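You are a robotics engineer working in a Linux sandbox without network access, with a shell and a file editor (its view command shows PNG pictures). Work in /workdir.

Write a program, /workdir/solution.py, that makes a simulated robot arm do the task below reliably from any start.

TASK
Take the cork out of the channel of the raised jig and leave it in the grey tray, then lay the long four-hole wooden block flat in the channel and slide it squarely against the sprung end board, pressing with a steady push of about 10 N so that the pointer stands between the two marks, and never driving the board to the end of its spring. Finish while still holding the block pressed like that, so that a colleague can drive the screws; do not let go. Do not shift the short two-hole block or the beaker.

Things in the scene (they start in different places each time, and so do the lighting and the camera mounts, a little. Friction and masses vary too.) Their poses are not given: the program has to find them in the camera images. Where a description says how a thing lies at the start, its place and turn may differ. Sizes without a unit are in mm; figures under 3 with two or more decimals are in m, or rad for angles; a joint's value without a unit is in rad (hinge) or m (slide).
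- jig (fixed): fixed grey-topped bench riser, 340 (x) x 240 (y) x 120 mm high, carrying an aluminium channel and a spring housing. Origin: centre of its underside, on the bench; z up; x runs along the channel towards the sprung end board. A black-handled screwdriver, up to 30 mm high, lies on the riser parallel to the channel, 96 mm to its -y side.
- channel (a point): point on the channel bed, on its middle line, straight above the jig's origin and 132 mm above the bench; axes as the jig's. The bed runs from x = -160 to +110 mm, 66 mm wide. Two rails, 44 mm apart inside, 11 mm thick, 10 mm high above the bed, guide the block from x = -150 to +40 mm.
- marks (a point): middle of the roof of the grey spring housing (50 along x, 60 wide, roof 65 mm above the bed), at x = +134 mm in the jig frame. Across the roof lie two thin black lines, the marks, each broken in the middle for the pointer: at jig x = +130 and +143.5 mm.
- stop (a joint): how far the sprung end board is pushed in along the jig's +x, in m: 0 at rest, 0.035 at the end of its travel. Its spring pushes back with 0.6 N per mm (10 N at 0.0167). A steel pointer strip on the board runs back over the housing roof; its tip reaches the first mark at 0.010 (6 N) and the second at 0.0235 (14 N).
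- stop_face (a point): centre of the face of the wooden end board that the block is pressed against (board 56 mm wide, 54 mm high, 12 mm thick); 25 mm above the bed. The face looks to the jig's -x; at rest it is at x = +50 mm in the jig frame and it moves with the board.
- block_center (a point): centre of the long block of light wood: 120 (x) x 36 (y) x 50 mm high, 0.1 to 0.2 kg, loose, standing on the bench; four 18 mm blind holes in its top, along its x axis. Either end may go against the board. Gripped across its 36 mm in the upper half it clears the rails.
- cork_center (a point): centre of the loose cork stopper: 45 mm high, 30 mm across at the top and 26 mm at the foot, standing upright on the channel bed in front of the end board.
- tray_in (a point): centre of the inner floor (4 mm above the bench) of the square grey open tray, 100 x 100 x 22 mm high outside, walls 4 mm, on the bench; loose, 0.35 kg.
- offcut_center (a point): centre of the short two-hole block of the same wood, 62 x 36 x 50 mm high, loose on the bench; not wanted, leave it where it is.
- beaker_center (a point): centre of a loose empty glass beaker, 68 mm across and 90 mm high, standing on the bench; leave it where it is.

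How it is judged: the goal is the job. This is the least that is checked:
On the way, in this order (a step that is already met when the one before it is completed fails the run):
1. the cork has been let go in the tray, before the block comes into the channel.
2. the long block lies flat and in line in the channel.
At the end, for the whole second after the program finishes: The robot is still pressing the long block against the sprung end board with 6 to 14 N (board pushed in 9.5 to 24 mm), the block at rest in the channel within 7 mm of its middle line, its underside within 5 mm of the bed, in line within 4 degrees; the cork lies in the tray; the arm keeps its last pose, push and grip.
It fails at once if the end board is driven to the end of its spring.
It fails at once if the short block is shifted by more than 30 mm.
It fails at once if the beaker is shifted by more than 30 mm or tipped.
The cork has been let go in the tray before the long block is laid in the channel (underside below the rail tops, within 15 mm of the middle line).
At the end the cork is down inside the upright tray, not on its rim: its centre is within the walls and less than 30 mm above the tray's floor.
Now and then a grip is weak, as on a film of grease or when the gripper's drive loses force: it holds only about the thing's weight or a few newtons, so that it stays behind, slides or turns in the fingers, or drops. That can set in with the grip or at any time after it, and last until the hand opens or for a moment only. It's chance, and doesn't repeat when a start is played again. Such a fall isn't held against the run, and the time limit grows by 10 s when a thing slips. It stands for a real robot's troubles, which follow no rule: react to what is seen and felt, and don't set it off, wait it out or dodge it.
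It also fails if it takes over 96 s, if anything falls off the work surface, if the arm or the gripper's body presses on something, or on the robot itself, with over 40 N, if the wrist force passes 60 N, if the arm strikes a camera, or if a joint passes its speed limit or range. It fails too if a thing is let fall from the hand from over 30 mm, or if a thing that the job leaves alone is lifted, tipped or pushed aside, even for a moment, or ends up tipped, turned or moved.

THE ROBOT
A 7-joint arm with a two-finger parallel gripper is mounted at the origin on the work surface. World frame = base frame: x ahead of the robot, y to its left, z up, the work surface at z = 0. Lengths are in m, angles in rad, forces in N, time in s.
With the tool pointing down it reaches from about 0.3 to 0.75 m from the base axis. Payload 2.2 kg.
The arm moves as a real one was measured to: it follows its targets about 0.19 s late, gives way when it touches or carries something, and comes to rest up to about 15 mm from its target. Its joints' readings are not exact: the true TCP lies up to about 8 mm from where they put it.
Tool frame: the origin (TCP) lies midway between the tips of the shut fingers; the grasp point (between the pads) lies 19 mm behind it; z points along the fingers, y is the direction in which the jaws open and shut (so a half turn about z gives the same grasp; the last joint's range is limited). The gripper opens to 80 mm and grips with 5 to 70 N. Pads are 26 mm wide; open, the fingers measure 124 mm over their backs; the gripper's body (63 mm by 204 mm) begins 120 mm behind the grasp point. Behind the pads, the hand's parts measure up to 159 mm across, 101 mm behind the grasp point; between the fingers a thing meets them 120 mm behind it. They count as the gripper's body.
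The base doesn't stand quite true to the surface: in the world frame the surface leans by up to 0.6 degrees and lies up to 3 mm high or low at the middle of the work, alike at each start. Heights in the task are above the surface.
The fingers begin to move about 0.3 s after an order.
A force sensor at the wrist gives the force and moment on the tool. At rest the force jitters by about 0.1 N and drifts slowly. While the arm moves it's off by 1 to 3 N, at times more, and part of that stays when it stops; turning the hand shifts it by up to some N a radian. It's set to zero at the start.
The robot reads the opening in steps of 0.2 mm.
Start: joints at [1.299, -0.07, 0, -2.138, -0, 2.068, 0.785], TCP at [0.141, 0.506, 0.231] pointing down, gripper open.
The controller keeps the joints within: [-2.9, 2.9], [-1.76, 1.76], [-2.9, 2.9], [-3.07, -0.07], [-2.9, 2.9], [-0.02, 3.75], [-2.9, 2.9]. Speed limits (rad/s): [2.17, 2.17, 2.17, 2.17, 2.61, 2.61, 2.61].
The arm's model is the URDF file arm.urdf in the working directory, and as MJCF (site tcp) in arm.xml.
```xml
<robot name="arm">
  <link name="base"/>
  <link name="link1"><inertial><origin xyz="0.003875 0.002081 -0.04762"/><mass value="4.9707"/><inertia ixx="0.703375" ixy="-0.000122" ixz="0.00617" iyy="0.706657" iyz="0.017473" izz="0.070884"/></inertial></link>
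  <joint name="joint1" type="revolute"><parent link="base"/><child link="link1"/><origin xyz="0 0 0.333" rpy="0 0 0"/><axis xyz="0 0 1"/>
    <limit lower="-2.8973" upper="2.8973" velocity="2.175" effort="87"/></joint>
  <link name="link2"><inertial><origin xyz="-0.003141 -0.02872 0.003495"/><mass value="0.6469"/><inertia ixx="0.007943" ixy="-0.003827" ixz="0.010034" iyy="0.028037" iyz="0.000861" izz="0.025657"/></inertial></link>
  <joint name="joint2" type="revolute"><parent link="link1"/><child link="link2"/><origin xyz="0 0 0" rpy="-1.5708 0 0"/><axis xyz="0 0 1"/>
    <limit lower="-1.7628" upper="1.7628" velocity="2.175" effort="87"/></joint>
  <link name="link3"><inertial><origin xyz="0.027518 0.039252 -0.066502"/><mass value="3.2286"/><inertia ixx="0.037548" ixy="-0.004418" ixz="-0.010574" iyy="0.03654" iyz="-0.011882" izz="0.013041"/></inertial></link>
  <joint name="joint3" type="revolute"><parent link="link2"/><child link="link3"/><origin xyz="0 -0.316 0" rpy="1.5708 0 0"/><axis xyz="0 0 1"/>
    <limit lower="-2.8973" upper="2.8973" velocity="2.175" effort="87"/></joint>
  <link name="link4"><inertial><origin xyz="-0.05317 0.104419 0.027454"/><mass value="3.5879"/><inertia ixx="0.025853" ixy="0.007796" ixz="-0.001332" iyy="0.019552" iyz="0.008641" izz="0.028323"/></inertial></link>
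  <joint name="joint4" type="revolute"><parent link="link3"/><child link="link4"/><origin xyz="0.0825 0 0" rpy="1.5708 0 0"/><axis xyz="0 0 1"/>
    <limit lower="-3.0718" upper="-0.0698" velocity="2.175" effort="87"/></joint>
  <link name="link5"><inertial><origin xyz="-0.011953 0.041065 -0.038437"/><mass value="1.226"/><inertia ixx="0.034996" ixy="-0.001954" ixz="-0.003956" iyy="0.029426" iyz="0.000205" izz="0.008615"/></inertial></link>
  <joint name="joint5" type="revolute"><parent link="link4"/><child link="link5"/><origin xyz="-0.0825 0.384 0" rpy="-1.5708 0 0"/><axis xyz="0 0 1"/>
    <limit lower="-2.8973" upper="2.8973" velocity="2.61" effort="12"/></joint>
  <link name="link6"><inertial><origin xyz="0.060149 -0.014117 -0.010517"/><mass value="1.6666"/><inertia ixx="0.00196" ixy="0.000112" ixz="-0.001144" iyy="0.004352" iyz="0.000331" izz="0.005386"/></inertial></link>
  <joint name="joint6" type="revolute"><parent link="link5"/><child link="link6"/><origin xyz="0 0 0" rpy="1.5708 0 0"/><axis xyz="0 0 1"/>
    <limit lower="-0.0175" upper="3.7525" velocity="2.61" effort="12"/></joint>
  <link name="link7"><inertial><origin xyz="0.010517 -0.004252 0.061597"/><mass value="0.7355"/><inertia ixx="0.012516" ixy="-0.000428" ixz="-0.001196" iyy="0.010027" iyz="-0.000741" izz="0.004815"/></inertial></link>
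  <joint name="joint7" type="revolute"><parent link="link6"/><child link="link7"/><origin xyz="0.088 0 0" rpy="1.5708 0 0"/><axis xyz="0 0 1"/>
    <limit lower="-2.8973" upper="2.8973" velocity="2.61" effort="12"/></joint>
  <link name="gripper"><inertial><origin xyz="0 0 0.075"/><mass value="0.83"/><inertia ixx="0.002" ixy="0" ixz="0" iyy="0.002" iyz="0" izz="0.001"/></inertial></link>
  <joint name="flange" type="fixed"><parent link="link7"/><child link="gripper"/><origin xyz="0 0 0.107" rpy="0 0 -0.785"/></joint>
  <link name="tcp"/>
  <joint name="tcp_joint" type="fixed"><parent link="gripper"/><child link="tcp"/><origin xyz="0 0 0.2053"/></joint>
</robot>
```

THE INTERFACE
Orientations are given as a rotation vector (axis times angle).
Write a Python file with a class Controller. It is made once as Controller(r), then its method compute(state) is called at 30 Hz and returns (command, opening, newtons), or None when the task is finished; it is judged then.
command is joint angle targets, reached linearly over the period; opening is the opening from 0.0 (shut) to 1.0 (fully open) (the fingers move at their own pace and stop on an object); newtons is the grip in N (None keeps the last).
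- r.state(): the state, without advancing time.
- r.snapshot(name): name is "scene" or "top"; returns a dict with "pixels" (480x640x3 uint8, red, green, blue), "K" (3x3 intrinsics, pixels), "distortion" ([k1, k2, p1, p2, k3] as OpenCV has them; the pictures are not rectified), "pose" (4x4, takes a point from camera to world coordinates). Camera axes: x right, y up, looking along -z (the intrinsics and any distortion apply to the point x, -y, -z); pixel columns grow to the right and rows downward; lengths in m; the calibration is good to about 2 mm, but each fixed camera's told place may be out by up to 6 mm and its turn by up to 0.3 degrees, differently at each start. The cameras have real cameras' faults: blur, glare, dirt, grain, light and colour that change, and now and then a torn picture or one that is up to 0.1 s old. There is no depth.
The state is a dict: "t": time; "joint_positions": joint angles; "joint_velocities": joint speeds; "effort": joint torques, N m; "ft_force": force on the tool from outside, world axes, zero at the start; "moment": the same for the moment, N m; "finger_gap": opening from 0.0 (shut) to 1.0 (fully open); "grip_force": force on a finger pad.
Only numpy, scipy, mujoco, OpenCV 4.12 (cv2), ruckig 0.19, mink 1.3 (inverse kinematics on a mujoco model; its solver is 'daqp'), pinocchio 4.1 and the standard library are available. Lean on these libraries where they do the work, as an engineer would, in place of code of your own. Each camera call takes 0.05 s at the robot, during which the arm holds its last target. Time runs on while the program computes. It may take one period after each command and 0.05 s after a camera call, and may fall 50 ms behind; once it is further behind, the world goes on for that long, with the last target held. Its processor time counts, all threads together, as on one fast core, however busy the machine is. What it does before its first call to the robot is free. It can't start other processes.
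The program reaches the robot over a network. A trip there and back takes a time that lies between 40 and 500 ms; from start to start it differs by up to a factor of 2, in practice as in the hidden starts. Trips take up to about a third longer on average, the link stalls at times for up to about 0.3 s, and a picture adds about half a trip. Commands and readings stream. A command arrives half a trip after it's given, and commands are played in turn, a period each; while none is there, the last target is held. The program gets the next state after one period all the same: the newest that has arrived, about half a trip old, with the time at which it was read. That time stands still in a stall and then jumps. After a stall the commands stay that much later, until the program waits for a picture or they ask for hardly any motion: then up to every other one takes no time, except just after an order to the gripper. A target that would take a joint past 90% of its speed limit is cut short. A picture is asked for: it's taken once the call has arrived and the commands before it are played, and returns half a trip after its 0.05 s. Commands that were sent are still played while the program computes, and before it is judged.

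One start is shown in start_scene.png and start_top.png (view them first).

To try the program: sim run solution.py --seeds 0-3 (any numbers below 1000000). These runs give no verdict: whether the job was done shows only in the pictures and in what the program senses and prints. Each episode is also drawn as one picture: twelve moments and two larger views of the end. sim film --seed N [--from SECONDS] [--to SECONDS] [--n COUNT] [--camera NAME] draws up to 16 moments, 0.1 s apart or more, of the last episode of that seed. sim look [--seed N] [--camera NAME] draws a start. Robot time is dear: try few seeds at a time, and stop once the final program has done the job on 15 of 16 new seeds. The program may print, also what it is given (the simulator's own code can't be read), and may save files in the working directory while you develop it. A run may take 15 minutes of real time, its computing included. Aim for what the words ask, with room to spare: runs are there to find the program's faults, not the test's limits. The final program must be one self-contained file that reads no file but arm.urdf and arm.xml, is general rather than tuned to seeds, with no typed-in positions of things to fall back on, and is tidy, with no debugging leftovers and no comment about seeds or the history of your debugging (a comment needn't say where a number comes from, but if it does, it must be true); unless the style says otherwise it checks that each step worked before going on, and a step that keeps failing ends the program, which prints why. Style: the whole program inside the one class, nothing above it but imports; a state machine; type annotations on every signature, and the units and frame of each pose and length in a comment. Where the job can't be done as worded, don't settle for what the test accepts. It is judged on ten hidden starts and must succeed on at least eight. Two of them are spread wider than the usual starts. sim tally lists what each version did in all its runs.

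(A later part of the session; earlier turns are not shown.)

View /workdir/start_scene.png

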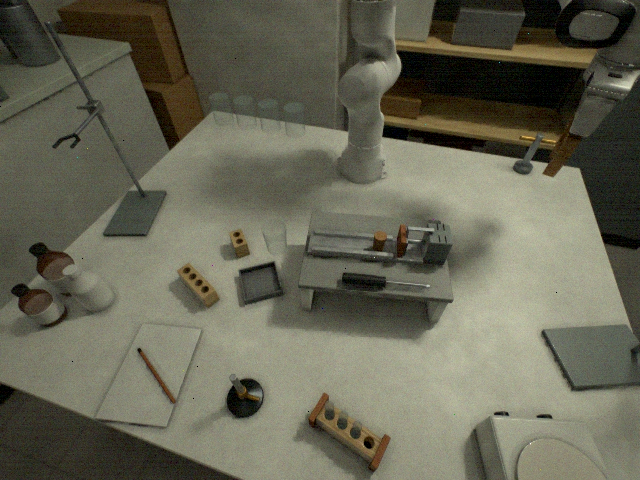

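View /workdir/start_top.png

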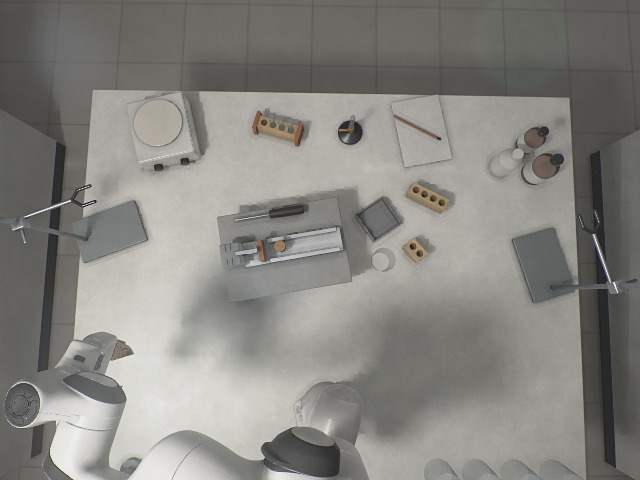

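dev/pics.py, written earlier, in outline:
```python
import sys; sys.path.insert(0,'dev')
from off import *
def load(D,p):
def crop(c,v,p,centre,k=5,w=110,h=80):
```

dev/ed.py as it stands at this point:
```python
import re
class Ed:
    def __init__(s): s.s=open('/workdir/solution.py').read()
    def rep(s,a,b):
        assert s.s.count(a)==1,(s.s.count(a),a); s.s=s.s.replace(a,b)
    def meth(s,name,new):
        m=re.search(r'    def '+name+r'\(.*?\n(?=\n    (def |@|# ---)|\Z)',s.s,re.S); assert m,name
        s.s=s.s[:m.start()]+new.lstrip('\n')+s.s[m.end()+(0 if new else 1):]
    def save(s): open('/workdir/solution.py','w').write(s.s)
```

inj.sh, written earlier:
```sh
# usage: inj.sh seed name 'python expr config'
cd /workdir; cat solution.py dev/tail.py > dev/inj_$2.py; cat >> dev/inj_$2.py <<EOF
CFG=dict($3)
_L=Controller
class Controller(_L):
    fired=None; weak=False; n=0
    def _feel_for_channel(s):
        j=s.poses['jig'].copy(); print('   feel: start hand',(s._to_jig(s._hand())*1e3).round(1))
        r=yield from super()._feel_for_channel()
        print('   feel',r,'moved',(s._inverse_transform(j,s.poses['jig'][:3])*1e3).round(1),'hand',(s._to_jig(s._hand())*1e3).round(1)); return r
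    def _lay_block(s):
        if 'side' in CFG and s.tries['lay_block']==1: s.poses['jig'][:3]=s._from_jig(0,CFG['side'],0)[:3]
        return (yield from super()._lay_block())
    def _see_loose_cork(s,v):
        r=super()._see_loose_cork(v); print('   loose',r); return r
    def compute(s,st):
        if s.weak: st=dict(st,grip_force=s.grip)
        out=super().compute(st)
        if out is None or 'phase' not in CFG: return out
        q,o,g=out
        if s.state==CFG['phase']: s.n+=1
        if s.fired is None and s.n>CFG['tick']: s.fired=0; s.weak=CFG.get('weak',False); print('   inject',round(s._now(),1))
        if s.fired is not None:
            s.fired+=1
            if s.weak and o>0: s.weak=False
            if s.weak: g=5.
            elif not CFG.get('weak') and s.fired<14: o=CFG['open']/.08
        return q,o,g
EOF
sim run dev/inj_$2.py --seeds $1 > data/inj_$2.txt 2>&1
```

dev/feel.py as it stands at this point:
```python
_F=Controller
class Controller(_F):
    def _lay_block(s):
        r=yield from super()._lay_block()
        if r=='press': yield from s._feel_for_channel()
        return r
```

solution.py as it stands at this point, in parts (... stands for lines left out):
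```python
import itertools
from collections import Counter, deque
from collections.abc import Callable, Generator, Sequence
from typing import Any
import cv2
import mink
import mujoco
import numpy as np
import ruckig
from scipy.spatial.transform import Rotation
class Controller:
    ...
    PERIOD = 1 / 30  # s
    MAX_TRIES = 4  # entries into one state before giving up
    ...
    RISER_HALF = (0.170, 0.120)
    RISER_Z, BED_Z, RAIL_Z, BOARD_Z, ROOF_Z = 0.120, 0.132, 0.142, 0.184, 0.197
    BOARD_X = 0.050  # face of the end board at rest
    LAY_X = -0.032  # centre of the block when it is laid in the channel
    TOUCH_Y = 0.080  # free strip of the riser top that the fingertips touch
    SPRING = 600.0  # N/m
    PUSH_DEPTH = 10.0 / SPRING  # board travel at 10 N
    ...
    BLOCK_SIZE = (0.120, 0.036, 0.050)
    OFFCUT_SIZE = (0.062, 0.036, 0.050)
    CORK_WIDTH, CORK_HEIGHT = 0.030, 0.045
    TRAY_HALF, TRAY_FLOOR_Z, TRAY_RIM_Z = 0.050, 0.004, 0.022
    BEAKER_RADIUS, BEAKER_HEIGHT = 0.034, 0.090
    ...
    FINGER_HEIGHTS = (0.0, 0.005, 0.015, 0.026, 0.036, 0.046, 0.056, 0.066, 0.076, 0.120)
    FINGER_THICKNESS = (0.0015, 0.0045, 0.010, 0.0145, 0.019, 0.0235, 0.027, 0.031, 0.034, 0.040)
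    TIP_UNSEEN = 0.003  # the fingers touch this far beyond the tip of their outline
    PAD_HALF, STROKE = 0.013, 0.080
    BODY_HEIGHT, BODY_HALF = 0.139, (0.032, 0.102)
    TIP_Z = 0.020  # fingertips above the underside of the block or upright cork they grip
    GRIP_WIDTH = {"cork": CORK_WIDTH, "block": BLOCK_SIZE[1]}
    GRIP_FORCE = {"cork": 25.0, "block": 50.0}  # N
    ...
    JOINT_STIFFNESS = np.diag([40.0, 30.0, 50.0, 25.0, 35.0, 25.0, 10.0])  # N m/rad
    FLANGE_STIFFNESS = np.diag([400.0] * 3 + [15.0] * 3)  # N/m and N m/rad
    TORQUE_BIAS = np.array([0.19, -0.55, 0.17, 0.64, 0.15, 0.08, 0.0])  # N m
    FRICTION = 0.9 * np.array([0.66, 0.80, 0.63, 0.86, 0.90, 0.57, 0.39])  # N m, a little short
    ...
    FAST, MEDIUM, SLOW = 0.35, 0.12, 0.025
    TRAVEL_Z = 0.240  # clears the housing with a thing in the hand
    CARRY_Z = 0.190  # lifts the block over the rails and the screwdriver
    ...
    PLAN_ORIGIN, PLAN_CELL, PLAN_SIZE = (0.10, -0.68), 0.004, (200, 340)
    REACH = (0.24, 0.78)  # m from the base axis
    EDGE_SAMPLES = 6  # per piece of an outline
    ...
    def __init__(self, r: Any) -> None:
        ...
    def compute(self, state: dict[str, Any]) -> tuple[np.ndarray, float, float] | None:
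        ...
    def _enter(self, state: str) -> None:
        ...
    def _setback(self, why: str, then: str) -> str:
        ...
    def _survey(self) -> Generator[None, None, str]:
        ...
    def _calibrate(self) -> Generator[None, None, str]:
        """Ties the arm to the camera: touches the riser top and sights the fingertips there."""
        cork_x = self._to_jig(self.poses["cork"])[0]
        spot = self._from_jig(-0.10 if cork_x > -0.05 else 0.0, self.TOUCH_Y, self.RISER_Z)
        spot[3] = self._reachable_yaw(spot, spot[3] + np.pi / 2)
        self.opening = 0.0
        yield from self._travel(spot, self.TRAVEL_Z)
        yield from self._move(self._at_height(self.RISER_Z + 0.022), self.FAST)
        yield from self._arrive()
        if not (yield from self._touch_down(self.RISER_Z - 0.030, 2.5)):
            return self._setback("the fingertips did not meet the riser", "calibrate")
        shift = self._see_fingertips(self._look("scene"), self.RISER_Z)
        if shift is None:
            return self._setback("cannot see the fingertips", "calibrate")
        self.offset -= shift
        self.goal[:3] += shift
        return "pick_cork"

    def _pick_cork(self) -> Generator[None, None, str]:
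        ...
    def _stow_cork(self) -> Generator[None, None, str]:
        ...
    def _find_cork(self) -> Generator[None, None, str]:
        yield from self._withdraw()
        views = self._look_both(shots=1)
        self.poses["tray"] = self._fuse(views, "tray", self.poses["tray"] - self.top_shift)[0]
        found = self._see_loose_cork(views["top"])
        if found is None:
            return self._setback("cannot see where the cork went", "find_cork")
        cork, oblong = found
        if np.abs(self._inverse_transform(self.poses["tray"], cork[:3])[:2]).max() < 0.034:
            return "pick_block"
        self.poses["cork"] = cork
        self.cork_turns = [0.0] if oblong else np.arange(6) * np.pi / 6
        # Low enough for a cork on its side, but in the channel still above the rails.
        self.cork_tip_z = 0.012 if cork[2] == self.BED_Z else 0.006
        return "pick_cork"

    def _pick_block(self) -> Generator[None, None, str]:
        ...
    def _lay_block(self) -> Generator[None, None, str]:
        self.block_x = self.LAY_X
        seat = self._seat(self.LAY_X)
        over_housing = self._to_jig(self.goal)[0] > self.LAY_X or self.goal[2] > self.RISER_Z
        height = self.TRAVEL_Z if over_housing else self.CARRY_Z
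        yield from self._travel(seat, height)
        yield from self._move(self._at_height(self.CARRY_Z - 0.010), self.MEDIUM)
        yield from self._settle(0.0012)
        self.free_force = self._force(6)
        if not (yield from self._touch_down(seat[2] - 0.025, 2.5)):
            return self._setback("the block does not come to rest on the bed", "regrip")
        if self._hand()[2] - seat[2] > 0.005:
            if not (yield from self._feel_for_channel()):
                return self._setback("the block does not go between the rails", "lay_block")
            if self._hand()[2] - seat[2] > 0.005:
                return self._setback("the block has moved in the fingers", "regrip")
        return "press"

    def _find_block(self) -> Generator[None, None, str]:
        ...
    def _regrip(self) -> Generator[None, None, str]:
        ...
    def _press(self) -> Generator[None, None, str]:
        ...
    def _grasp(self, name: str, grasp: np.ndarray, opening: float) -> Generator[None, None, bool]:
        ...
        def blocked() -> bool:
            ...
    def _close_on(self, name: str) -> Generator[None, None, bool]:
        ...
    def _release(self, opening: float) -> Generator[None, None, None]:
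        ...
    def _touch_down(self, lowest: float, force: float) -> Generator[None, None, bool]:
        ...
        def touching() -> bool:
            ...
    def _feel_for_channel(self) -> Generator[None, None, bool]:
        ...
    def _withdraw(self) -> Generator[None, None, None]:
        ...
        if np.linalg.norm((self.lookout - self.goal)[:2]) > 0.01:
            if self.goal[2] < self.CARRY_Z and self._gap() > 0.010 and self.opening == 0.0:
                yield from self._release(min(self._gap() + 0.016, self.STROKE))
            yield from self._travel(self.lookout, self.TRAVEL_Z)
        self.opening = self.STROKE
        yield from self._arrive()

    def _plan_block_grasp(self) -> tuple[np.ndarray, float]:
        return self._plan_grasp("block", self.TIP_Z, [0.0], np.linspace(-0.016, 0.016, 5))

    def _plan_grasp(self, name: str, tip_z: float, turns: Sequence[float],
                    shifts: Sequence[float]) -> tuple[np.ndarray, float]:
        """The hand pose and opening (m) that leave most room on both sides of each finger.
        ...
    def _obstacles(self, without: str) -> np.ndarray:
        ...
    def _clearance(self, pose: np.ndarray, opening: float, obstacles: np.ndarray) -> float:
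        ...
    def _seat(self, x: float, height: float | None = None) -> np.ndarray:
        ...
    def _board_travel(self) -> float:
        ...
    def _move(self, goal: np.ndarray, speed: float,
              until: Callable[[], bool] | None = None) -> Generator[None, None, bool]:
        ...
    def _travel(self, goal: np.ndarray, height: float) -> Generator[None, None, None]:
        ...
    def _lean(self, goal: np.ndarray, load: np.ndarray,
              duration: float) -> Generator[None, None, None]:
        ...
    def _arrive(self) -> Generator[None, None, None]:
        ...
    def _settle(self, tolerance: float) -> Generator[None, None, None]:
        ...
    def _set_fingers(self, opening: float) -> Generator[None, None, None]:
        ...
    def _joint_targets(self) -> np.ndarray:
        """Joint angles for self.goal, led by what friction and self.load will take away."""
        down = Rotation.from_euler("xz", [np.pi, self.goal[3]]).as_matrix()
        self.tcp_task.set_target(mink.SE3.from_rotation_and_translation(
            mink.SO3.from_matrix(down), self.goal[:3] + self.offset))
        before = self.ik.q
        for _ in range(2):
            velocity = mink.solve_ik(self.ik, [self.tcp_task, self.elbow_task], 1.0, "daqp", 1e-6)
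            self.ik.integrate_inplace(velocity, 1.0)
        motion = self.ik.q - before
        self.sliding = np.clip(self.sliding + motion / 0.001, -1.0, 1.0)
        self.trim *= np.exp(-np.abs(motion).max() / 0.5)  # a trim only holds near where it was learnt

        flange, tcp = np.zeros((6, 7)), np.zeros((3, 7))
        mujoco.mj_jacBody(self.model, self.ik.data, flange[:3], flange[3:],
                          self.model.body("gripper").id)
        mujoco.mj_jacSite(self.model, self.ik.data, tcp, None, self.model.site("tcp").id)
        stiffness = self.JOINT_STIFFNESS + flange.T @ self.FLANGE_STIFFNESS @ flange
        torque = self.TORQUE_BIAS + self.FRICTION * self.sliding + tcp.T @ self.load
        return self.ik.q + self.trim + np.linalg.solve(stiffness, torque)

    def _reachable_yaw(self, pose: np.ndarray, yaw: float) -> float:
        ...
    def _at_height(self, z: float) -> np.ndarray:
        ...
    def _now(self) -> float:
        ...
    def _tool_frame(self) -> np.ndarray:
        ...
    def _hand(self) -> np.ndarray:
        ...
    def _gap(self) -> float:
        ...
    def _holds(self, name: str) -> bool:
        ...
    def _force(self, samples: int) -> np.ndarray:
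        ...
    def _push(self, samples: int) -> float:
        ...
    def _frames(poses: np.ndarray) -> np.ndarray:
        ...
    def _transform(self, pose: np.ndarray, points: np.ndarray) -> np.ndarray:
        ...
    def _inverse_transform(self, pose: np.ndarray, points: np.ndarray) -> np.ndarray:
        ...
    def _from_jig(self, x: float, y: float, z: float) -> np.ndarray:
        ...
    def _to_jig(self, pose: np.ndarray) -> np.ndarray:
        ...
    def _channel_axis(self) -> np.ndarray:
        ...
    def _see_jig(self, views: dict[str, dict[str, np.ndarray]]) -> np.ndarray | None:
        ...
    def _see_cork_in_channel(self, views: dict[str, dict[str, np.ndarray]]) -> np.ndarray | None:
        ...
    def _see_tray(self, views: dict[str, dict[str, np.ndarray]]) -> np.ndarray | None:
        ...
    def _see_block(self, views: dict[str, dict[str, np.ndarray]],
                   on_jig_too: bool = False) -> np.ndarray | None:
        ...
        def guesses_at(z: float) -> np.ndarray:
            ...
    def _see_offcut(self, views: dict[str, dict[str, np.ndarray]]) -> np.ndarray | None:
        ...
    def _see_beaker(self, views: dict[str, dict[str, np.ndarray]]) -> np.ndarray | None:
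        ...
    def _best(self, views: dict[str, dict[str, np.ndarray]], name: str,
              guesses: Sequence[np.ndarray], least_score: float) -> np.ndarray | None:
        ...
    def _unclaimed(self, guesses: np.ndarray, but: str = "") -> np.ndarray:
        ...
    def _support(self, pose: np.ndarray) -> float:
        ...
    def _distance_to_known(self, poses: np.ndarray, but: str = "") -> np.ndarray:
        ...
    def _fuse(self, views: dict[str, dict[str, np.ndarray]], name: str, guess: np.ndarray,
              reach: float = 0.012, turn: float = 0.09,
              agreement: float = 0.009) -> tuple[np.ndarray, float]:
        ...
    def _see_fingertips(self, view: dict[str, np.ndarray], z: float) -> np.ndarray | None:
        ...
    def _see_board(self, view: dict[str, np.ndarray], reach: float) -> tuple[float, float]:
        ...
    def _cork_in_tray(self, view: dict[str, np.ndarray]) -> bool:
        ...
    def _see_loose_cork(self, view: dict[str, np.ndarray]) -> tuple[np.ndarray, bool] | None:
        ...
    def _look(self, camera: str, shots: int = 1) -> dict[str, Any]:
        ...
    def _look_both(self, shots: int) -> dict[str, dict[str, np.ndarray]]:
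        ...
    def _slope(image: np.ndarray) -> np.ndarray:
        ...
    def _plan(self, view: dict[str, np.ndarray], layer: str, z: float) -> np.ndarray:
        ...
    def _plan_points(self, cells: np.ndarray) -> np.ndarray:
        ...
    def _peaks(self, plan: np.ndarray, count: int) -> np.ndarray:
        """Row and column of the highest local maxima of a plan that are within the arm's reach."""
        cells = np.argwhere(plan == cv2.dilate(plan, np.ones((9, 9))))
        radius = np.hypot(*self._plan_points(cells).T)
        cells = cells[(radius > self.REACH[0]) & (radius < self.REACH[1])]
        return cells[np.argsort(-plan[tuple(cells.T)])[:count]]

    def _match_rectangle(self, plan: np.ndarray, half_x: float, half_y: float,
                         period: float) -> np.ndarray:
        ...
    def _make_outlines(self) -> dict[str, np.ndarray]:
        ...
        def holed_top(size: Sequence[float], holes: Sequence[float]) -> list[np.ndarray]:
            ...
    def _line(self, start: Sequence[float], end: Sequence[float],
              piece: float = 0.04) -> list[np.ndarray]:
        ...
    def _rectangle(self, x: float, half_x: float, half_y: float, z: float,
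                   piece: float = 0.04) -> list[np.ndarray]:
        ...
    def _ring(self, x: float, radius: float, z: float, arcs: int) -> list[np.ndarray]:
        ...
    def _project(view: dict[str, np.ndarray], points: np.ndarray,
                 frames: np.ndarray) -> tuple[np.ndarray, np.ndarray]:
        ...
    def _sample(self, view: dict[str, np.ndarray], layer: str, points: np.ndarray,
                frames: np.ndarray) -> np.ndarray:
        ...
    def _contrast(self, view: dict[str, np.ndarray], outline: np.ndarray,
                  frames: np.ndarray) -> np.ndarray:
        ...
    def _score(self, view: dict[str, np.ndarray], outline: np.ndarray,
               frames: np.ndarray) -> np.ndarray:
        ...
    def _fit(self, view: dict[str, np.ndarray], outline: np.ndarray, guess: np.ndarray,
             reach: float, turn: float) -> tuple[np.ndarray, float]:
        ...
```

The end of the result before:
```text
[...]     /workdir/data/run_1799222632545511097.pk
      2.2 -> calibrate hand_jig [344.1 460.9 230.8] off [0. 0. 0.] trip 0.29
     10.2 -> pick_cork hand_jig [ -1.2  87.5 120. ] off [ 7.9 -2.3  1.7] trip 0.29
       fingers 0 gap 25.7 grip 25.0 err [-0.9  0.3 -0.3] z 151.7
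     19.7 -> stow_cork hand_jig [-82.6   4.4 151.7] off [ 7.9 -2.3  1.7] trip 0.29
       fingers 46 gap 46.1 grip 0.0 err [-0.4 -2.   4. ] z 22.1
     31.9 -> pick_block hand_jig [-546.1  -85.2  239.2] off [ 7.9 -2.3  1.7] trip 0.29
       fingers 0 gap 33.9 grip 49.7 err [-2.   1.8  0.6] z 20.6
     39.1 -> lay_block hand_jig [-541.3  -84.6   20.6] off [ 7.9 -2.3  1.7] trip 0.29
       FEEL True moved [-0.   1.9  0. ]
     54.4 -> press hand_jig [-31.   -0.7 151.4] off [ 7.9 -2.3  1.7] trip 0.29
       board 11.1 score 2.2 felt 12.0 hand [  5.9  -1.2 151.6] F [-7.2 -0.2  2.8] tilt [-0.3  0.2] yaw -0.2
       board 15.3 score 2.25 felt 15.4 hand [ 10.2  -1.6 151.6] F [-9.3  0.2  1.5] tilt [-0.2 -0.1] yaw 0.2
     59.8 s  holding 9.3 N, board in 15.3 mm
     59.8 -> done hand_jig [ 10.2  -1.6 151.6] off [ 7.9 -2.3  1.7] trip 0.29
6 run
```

```bash
cd /workdir; python dev/pics.py 6; python - <<'E'
import cv2,numpy as np
a=cv2.imread('/workdir/pics/z.png'); a=np.hstack([a[:,:440],a[:,880:1320]]); cv2.imwrite('/workdir/pics/z.png',np.hstack([a[:960],a[960:]]))
E
```

View /workdir/pics/z.png

```text
data/run_1799222567874652910.pk [-0.003  0.007 -0.002] 3.0468878746032715
data/run_1799222567885923097.pk [-0.007  0.006 -0.002] 2.9713551998138428
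data/run_1799222567888471661.pk [-0.006 -0.002 -0.002] 2.8115527629852295
data/run_1799222567969546632.pk [ 0.003  0.002 -0.002] 2.916513204574585
data/run_1799222631434386122.pk [ 0.007 -0.003 -0.002] 2.537043571472168
data/run_1799222632545511097.pk [-0.008  0.002 -0.002] 3.0577900409698486
```

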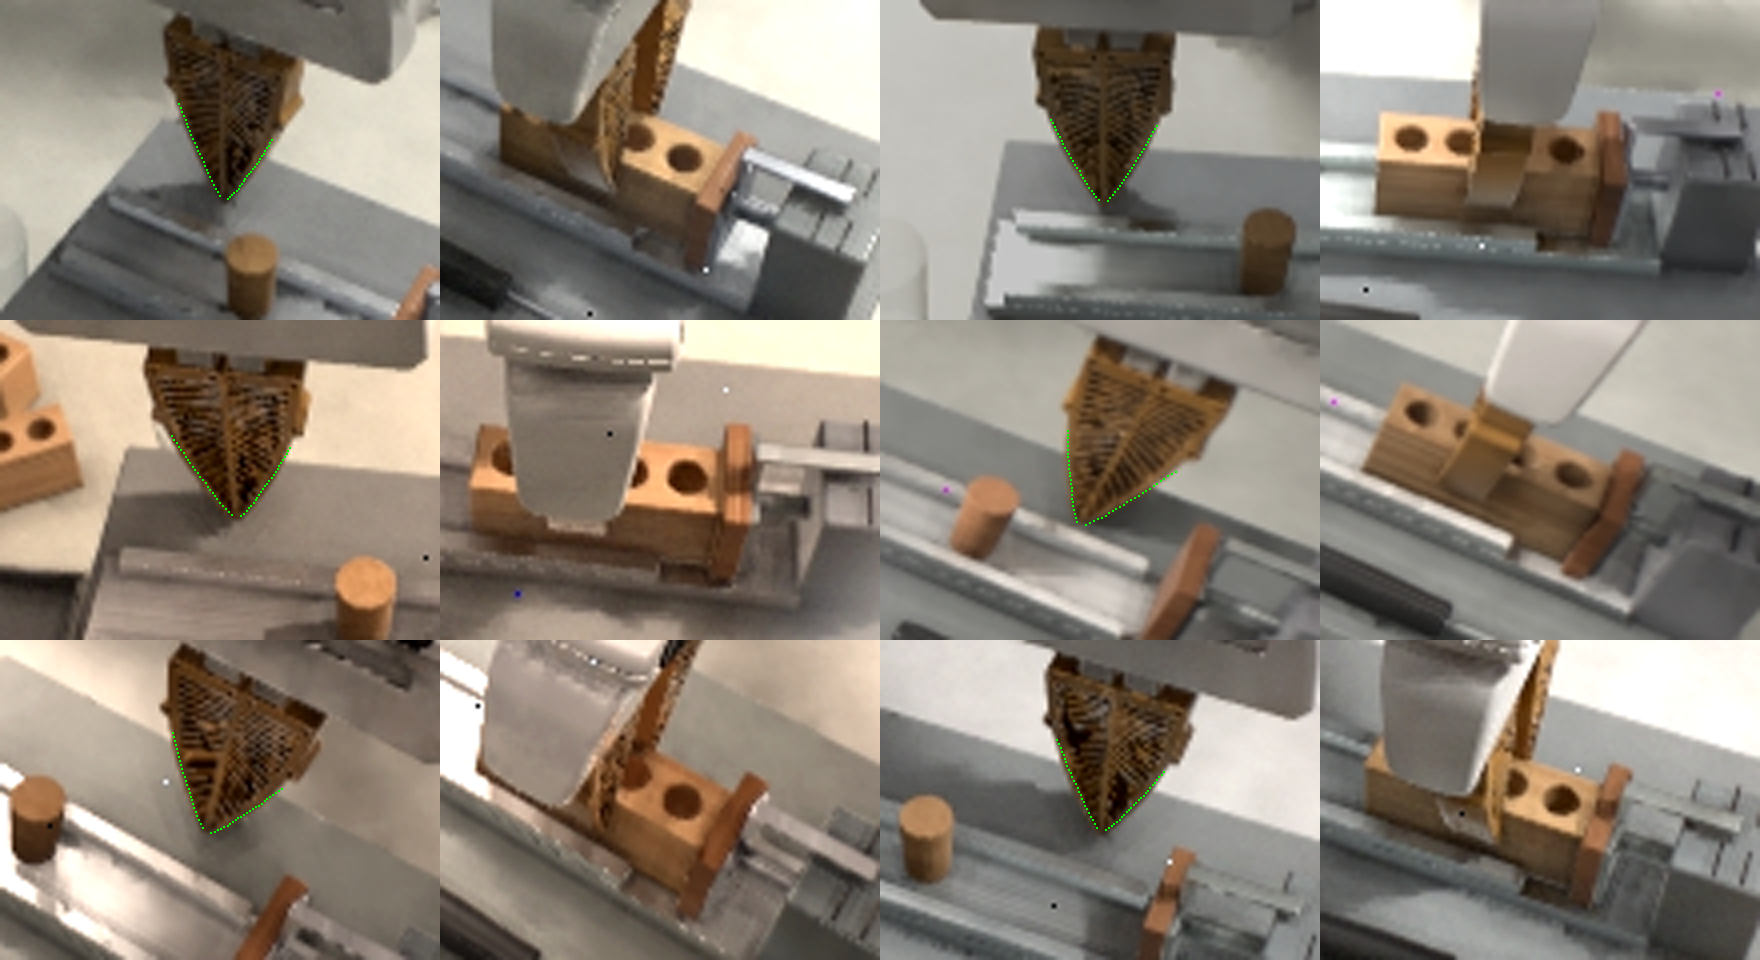

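```bash
cd /workdir; cat > dev/a5.py <<'E'
import sys; sys.path.insert(0,'dev')
from pics import *
rows=[]
for f in sorted(glob.glob('data/run_*'))[-6:]:
    D=pickle.load(open(f,'rb')); p=[p for p in D['pics'] if p['phase']=='calibrate'][-1]; c,v=load(D,p)
    j0=c.poses['jig']; j1=D['poses']['jig']
    print(f[-9:],'jig',j0,'moved',c._inverse_transform(j0,j1[:3])[1].round(4),'yaw',c._hand()[3].round(2),D['log'][-1]['hand'][3].round(2),'shift',c.top_shift, 'q',p['st']['joint_positions'])
    p=D['pics'][2]; c,v=load(D,p); c.poses={'jig':j0}
    ol=c.outlines['jig']
    for nm,o in (('riser',ol[:20]),('rails',ol[20:32]),('rest',ol[32:])):
        print('    ',nm,c._inverse_transform(j0,c._fit(v,o,j0,.003,0)[0][:3])[:2]*1e3,end='')
    print()
    im,o=crop(c,v,p,c._from_jig(0,0,.14)[:3],4,200,120); draw(im,c,v,ol,j0,4,o=o); rows.append(im)
cv2.imwrite('pics/z.png',np.vstack([np.hstack(rows[2:4]),np.hstack(rows[4:6])]))
E
python dev/a5.py
```

View /workdir/pics/z.png

```text
652910.pk jig [0.484 0.074 0.    1.347] moved 0.0008 yaw -0.23 1.35 shift [0.004 0.005 0.    0.001] q [-0.016 -0.338 -0.003 -2.729 -0.     2.39   0.992]
     riser [0.366 0.083]     rails [ 0.898 -0.564]     rest [-0.699  1.379]
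923097.pk jig [0.6   0.088 0.    1.733] moved 0.0001 yaw 0.16 1.74 shift [-0.008 -0.001  0.     0.004] q [-0.042  0.104 -0.004 -2.226 -0.     2.33   0.577]
     riser [-0.31   0.431]     rails [ 3.27  -0.915]     rest [0.121 0.74 ]
471661.pk jig [0.573 0.156 0.    1.269] moved -0.0016 yaw 2.84 1.28 shift [ 0.006 -0.002  0.     0.001] q [ 0.343  0.078 -0.    -2.262 -0.     2.339 -1.709]
     riser [-0.692  0.963]     rails [-1.679 -0.915]     rest [0.716 0.223]
546632.pk jig [0.462 0.112 0.    1.734] moved 0.001 yaw 0.17 1.74 shift [0.008 0.002 0.    0.001] q [ 0.001 -0.287 -0.005 -2.68  -0.     2.393  0.61 ]
     riser [ 0.37  -0.061]     rails [-1.911 -0.065]     rest [-0.618  0.862]
386122.pk jig [0.382 0.313 0.    1.356] moved -0.0039 yaw -0.22 1.37 shift [ 0.007 -0.004  0.     0.001] q [ 0.823 -0.143 -0.    -2.529 -0.     2.384  1.823]
     riser [ 1.625 -0.414]     rails [ 1.179 -0.127]     rest [-1.545  0.047]
511097.pk jig [0.542 0.093 0.    1.413] moved 0.0019 yaw -0.16 1.42 shift [-0.005 -0.003  0.     0.   ] q [ 0.222 -0.067 -0.002 -2.443  0.     2.375  1.164]
     riser [-0.118  0.741]     rails [-1.793 -0.666]     rest [2.163 0.725]
```

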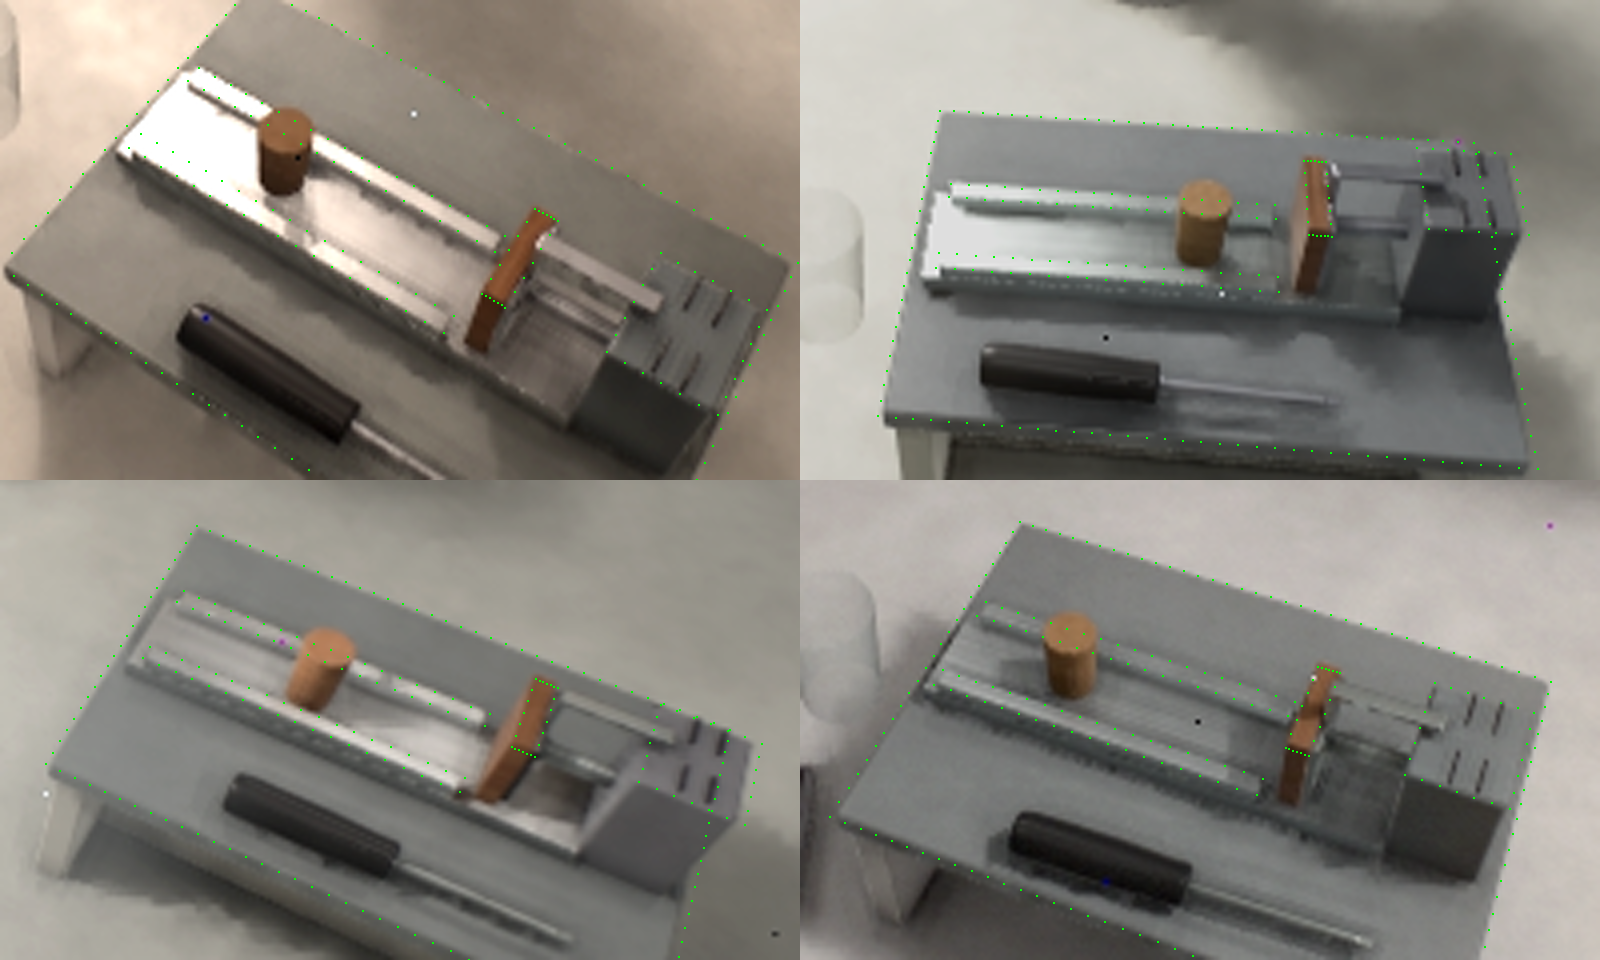

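```bash
cd /workdir; python - <<'E'
import sys; sys.path.insert(0,'dev')
from ed import Ed
e=Ed()
e.rep("""        cork_x = self._to_jig(self.poses["cork"])[0]
        spot = self._from_jig(-0.10 if cork_x > -0.05 else 0.0, self.TOUCH_Y, self.RISER_Z)
        spot[3] = self._reachable_yaw(spot, spot[3] + np.pi / 2)
""","""        spot = self._plan_touch()
""")
e.rep("""    def _plan_block_grasp(""",'''    def _plan_touch(self) -> np.ndarray:
        """Hand pose on the riser, near the block's seat, side-on to the scene camera and unhidden."""
        eye = self.first_views["scene"]["eye"]
        eye_x, eye_y, _ = self._to_jig(eye)
        in_the_way = np.array([self._to_jig(self.poses["cork"])[0], self.BOARD_X])

        def cost(x: float) -> float:
            sight_x = x + (eye_x - x) * self.TOUCH_Y / (self.TOUCH_Y - eye_y)  # over the channel
            hidden = max(0.050 - np.abs(in_the_way - sight_x).min(), 0.0)
            cramped = max(0.34 - np.hypot(*self._from_jig(x, self.TOUCH_Y, 0)[:2]), 0.0)
            return abs(x - self.LAY_X) + 10 * hidden + 5 * cramped

        spot = self._from_jig(min(np.arange(-0.13, 0.04, 0.01), key=cost), self.TOUCH_Y, self.RISER_Z)
        spot[3] = self._reachable_yaw(spot, np.arctan2(eye[1] - spot[1], eye[0] - spot[0]))
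        return spot

    def _plan_block_grasp(''')
e.rep("""        if self._hand()[2] - seat[2] > 0.005:
            if not (yield from self._feel_for_channel()):
                return self._setback("the block does not go between the rails", "lay_block")
            if self._hand()[2] - seat[2] > 0.005:
                return self._setback("the block has moved in the fingers", "regrip")
""","""        if self._hand()[2] - seat[2] > 0.005 and not (yield from self._feel_for_channel()):
            return self._setback("the block does not go between the rails", "lay_block")
        if self._hand()[2] - seat[2] > 0.0025:
            return self._setback("the block has moved in the fingers", "regrip")
""")
e.rep(".max() < 0.034:",".max() < 0.037:")
e.rep("1.4 ** 2","1.25 ** 2")
e.rep('"daqp", 1e-6','"daqp", 1e-4')
e.rep('''        """Row and column of the highest local maxima of a plan that are within the arm's reach."""''','''        """Row and column of a plan's highest local maxima, in reach and off the parked fingers."""''')
e.rep("""        radius = np.hypot(*self._plan_points(cells).T)
        cells = cells[(radius > self.REACH[0]) & (radius < self.REACH[1])]
""","""        points = self._plan_points(cells)
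        radius, from_hand = np.hypot(*points.T), np.hypot(*(points - self.lookout[:2]).T)
        cells = cells[(radius > self.REACH[0]) & (radius < self.REACH[1]) & (from_hand > 0.13)]
""")
e.save()
t=open('dev/inj.sh').read()
t=t.replace("if s.weak: g=5.","if s.weak: o=CFG['open']/.08").replace("        if s.weak: st=dict(st,grip_force=s.grip)\n","")
t=t.replace("    def _lay_block(s):","""    def _push(s,n):
        if s.weak: s.readings[-1]=dict(s.readings[-1],grip_force=s.grip)
        return super()._push(n)
    def _lay_block(s):""")
open('dev/inj.sh','w').write(t)
E
sh dev/inj.sh 14 a "phase='stow_cork',tick=38,open=.036"; sh dev/inj.sh 15 b "phase='lay_block',tick=0,open=.040"; sh dev/inj.sh 16 c "phase='press',tick=85,weak=True,open=.0358"; sh dev/inj.sh 17 d "phase='lay_block',tick=100,open=.042"; cat data/inj_[abcd].txt | grep -v -e survey -e printed -e '1 run'
```

```text
seed 14: ran (72.58 s, 0.8 s of it while the program computed)
  peaks (forces smoothed over 0.04 s; joint_speed as a share of its limit): {'wrist_N': 13.28, 'joint_speed': 0.64}
    /workdir/data/run_1799222797013854574.pk
      1.8 -> calibrate hand_jig [318.7 246.4 230.8] off [0. 0. 0.] trip 0.24
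      9.2 -> pick_cork hand_jig [-59.6  88.1 120. ] off [ 8.6 -1.1  1.8] trip 0.24
       fingers 0 gap 25.2 grip 18.7 err [-0.1  0.7  0.5] z 152.5
     18.1 -> stow_cork hand_jig [-26.7   1.1 152.5] off [ 8.6 -1.1  1.8] trip 0.24
       inject 19.4
     20.7 s  stow_cork: the cork slipped out
     20.7 -> find_cork hand_jig [-379.5   -8.6  241.6] off [ 8.6 -1.1  1.8] trip 0.24
       loose (array([ 0.48094853, -0.06199265,  0.        ,  2.31999491]), True)
     25.2 -> pick_cork hand_jig [320.  247.2 238.6] off [ 8.6 -1.1  1.8] trip 0.24
       fingers 0 gap 30.8 grip 23.1 err [-1.6  0.2  0.4] z 6.4
     34.1 -> stow_cork hand_jig [-307.7   36.2    6.4] off [ 8.6 -1.1  1.8] trip 0.24
       fingers 46 gap 46.1 grip 0.1 err [-1.3 -2.9  3.5] z 28.2
     44.9 -> pick_block hand_jig [-541.1  258.1  239.4] off [ 8.6 -1.1  1.8] trip 0.24
       fingers 0 gap 34.4 grip 21.9 err [-0.3  1.   0.1] z 20.1
     51.6 -> lay_block hand_jig [-538.4  256.3   20.1] off [ 8.6 -1.1  1.8] trip 0.24
       feel: start hand [-32.1  -1.7 159.8]
       FEEL True moved [-0.   4.2  0. ]
       feel True moved [-0.   4.2  0. ] hand [-31.8  -0.5 149.9]
     65.0 -> press hand_jig [-31.8  -0.5 149.9] off [ 8.6 -1.1  1.8] trip 0.24
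       board 10.8 score 2.1 felt 11.3 hand [  9.6  -0.4 150. ] F [-6.8  0.1  2.6] tilt [-0.2  0.2] yaw -0.1
       board 16.2 score 1.99 felt 14.7 hand [ 15.1  -0.4 150.4] F [-8.8 -1.9 -1.1] tilt [-0.1 -0.1] yaw 0.4
     70.2 s  holding 8.8 N, board in 16.2 mm
     70.2 -> done hand_jig [ 15.1  -0.4 150.4] off [ 8.6 -1.1  1.8] trip 0.24
seed 14 drawn, picture: /workdir/pics/film_38_14.png
seed 15: ran (70.3 s, 1.03 s of it while the program computed)
  peaks (forces smoothed over 0.04 s; joint_speed as a share of its limit): {'wrist_N': 18.65, 'joint_speed': 0.5}
    /workdir/data/run_1799222908068382798.pk
      1.9 -> calibrate hand_jig [237.  405.2 230.8] off [0. 0. 0.] trip 0.27
      9.7 -> pick_cork hand_jig [-123.5   84.   120. ] off [5.2 0.  1.9] trip 0.27
       fingers 0 gap 25.7 grip 25.0 err [ 0.4 -0.9 -1.4] z 150.6
     17.2 -> stow_cork hand_jig [-34.5  -2.6 150.6] off [5.2 0.  1.9] trip 0.27
       fingers 46 gap 46.1 grip 0.0 err [ 0.  -1.8  4. ] z 20.9
     28.8 -> pick_block hand_jig [-496.8  -44.   239.3] off [5.2 0.  1.9] trip 0.27
       fingers 0 gap 33.7 grip 50.3 err [-1.4  0.6 -1.4] z 18.6
     36.5 -> lay_block hand_jig [-495.1  -42.8   18.6] off [5.2 0.  1.9] trip 0.27
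       inject 36.5
     37.9 s  lay_block: the block slipped out
     37.9 -> find_block hand_jig [-498.   -49.   181.1] off [5.2 0.  1.9] trip 0.27
       fingers 36 gap 0.5 grip 0.0 err [ -4.4 -45.2  -8.9] z 187.1
     44.5 -> pick_block hand_jig [237.6 406.  238.6] off [5.2 0.  1.9] trip 0.27
       fingers 0 gap 33.7 grip 50.0 err [-0.4  0.8  0.1] z 20.0
     54.9 -> lay_block hand_jig [-493.2  -48.8   20. ] off [5.2 0.  1.9] trip 0.27
     62.4 -> press hand_jig [-32.2  -0.4 151.9] off [5.2 0.  1.9] trip 0.27
       board 10.2 score 2.46 felt 12.7 hand [  7.7  -0.2 152.5] F [-7.6 -0.   3.7] tilt [-0.5  0.5] yaw -0.2
       board 15.3 score 2.52 felt 16.4 hand [ 13.5  -1.  152.5] F [-9.8  0.2  0.3] tilt [ 0.  -0.2] yaw 0.3
     67.7 s  holding 9.8 N, board in 15.3 mm
     67.7 -> done hand_jig [ 13.5  -1.  152.5] off [5.2 0.  1.9] trip 0.27
seed 15 drawn, picture: /workdir/pics/film_39_15.png
seed 16: ran (69.54 s, 0.93 s of it while the program computed)
  peaks (forces smoothed over 0.04 s; joint_speed as a share of its limit): {'wrist_N': 19.7, 'joint_speed': 0.45}
    /workdir/data/run_1799222991834628049.pk
      2.4 -> calibrate hand_jig [187.9 314.6 230.8] off [0. 0. 0.] trip 0.27
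     10.6 -> pick_cork hand_jig [-79.   73.9 120. ] off [-5.3 -2.6  1.9] trip 0.27
       fingers 0 gap 25.7 grip 25.0 err [ 0.3 -0.4 -1.5] z 150.5
     19.1 -> stow_cork hand_jig [-28.7  -4.4 150.5] off [-5.3 -2.6  1.9] trip 0.27
       fingers 46 gap 46.1 grip 0.0 err [-0.  -1.9  4. ] z 20.5
     31.0 -> pick_block hand_jig [-578.  -253.3  239.2] off [-5.3 -2.6  1.9] trip 0.27
       fingers 0 gap 33.7 grip 50.2 err [ 0.  -0.2  2.7] z 22.8
     39.2 -> lay_block hand_jig [-576.1 -253.7   22.8] off [-5.3 -2.6  1.9] trip 0.27
     48.4 -> press hand_jig [-28.8  -0.8 154.4] off [-5.3 -2.6  1.9] trip 0.27
       inject 51.3
       board 10.2 score 1.75 felt 10.8 hand [  9.9   1.2 154.6] F [-6.5 -0.1  2.7] tilt [-0.6  0.6] yaw -0.1
       board 0.9 score 1.55 felt 1.0 hand [ 37.8   0.8 159.3] F [-0.6  0.3  1.2] tilt [ 1.9 -1.2] yaw 1.1
     54.2 s  press: the grip does not carry the push
     54.2 -> regrip hand_jig [ 37.8   0.8 159.3] off [-5.3 -2.6  1.9] trip 0.27
       fingers 60 gap 59.9 grip 0.4 err [0.1 1.1 0. ] z 160.4
       fingers 0 gap 33.7 grip 49.9 err [ 0.6 -0.3 -0.4] z 151.8
     59.7 -> press hand_jig [-10.4  -0.9 151.8] off [-5.3 -2.6  1.9] trip 0.27
       board 11.7 score 1.79 felt 14.0 hand [  1.6  -0.5 152.2] F [-8.4  1.   2.8] tilt [-1.6  0.1] yaw 0.4
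       board 14.1 score 1.73 felt 15.8 hand [  4.7  -2.6 152. ] F [-9.5  1.6  1.2] tilt [-1.  -0.7] yaw 0.7
       board 15.9 score 1.79 felt 16.9 hand [  6.5  -2.6 152.1] F [-10.1   0.   -0.1] tilt [-0.9 -0.7] yaw 0.7
     66.8 s  holding 10.1 N, board in 15.9 mm
     66.8 -> done hand_jig [  6.5  -2.6 152.1] off [-5.3 -2.6  1.9] trip 0.27
seed 16 drawn, picture: /workdir/pics/film_40_16.png
seed 17: ran (67.21 s, 1.19 s of it while the program computed)
  peaks (forces smoothed over 0.04 s; joint_speed as a share of its limit): {'wrist_N': 11.75, 'joint_speed': 0.49}
    /workdir/data/run_1799223076264848260.pk
      1.7 -> calibrate hand_jig [285.1 358.1 230.8] off [0. 0. 0.] trip 0.22
      9.1 -> pick_cork hand_jig [-12.9  79.3 120. ] off [0.4 0.4 1.9] trip 0.22
       fingers 0 gap 25.7 grip 25.0 err [ 0.5 -0.8 -1.3] z 150.7
     16.8 -> stow_cork hand_jig [-68.7  -2.  150.7] off [0.4 0.4 1.9] trip 0.22
       fingers 46 gap 46.1 grip 0.0 err [-0.4 -1.8  4. ] z 21.0
     28.2 -> pick_block hand_jig [-404.7   33.6  240.3] off [0.4 0.4 1.9] trip 0.22
       fingers 0 gap 33.7 grip 49.9 err [-1.5  0.8 -0. ] z 20.1
     34.8 -> lay_block hand_jig [-404.3   33.1   20.1] off [0.4 0.4 1.9] trip 0.22
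       inject 38.0
     39.4 s  lay_block: the block slipped out
     39.4 -> find_block hand_jig [-31.6  -3.2 182.6] off [0.4 0.4 1.9] trip 0.22
       fingers 37 gap 0.5 grip 0.7 err [3.2 0.1 2.6] z 182.1
     43.9 -> pick_block hand_jig [285.4 358.1 238.9] off [0.4 0.4 1.9] trip 0.22
       fingers 0 gap 33.7 grip 49.8 err [-0.7 -0.5 -0.4] z 151.6
     51.6 -> lay_block hand_jig [-33.7  -1.9 151.6] off [0.4 0.4 1.9] trip 0.22
     58.4 -> press hand_jig [-31.5  -1.7 151.6] off [0.4 0.4 1.9] trip 0.22
       board 10.2 score 1.97 felt 11.1 hand [  1.    0.2 151.8] F [-6.6  0.2  3. ] tilt [-0.3  0.4] yaw -0.2
       board 13.2 score 1.83 felt 13.6 hand [  4.9   0.6 152.2] F [-8.1 -1.5 -1.3] tilt [-0.2  0.2] yaw 0.2
       board 18.3 score 1.76 felt 18.9 hand [ 10.4   1.2 152.3] F [-11.3   0.3   1.5] tilt [-0.1  0.1] yaw 0.3
     64.9 s  holding 11.3 N, board in 18.3 mm
     64.9 -> done hand_jig [ 10.4   1.2 152.3] off [0.4 0.4 1.9] trip 0.22
seed 17 drawn, picture: /workdir/pics/film_41_17.png
```

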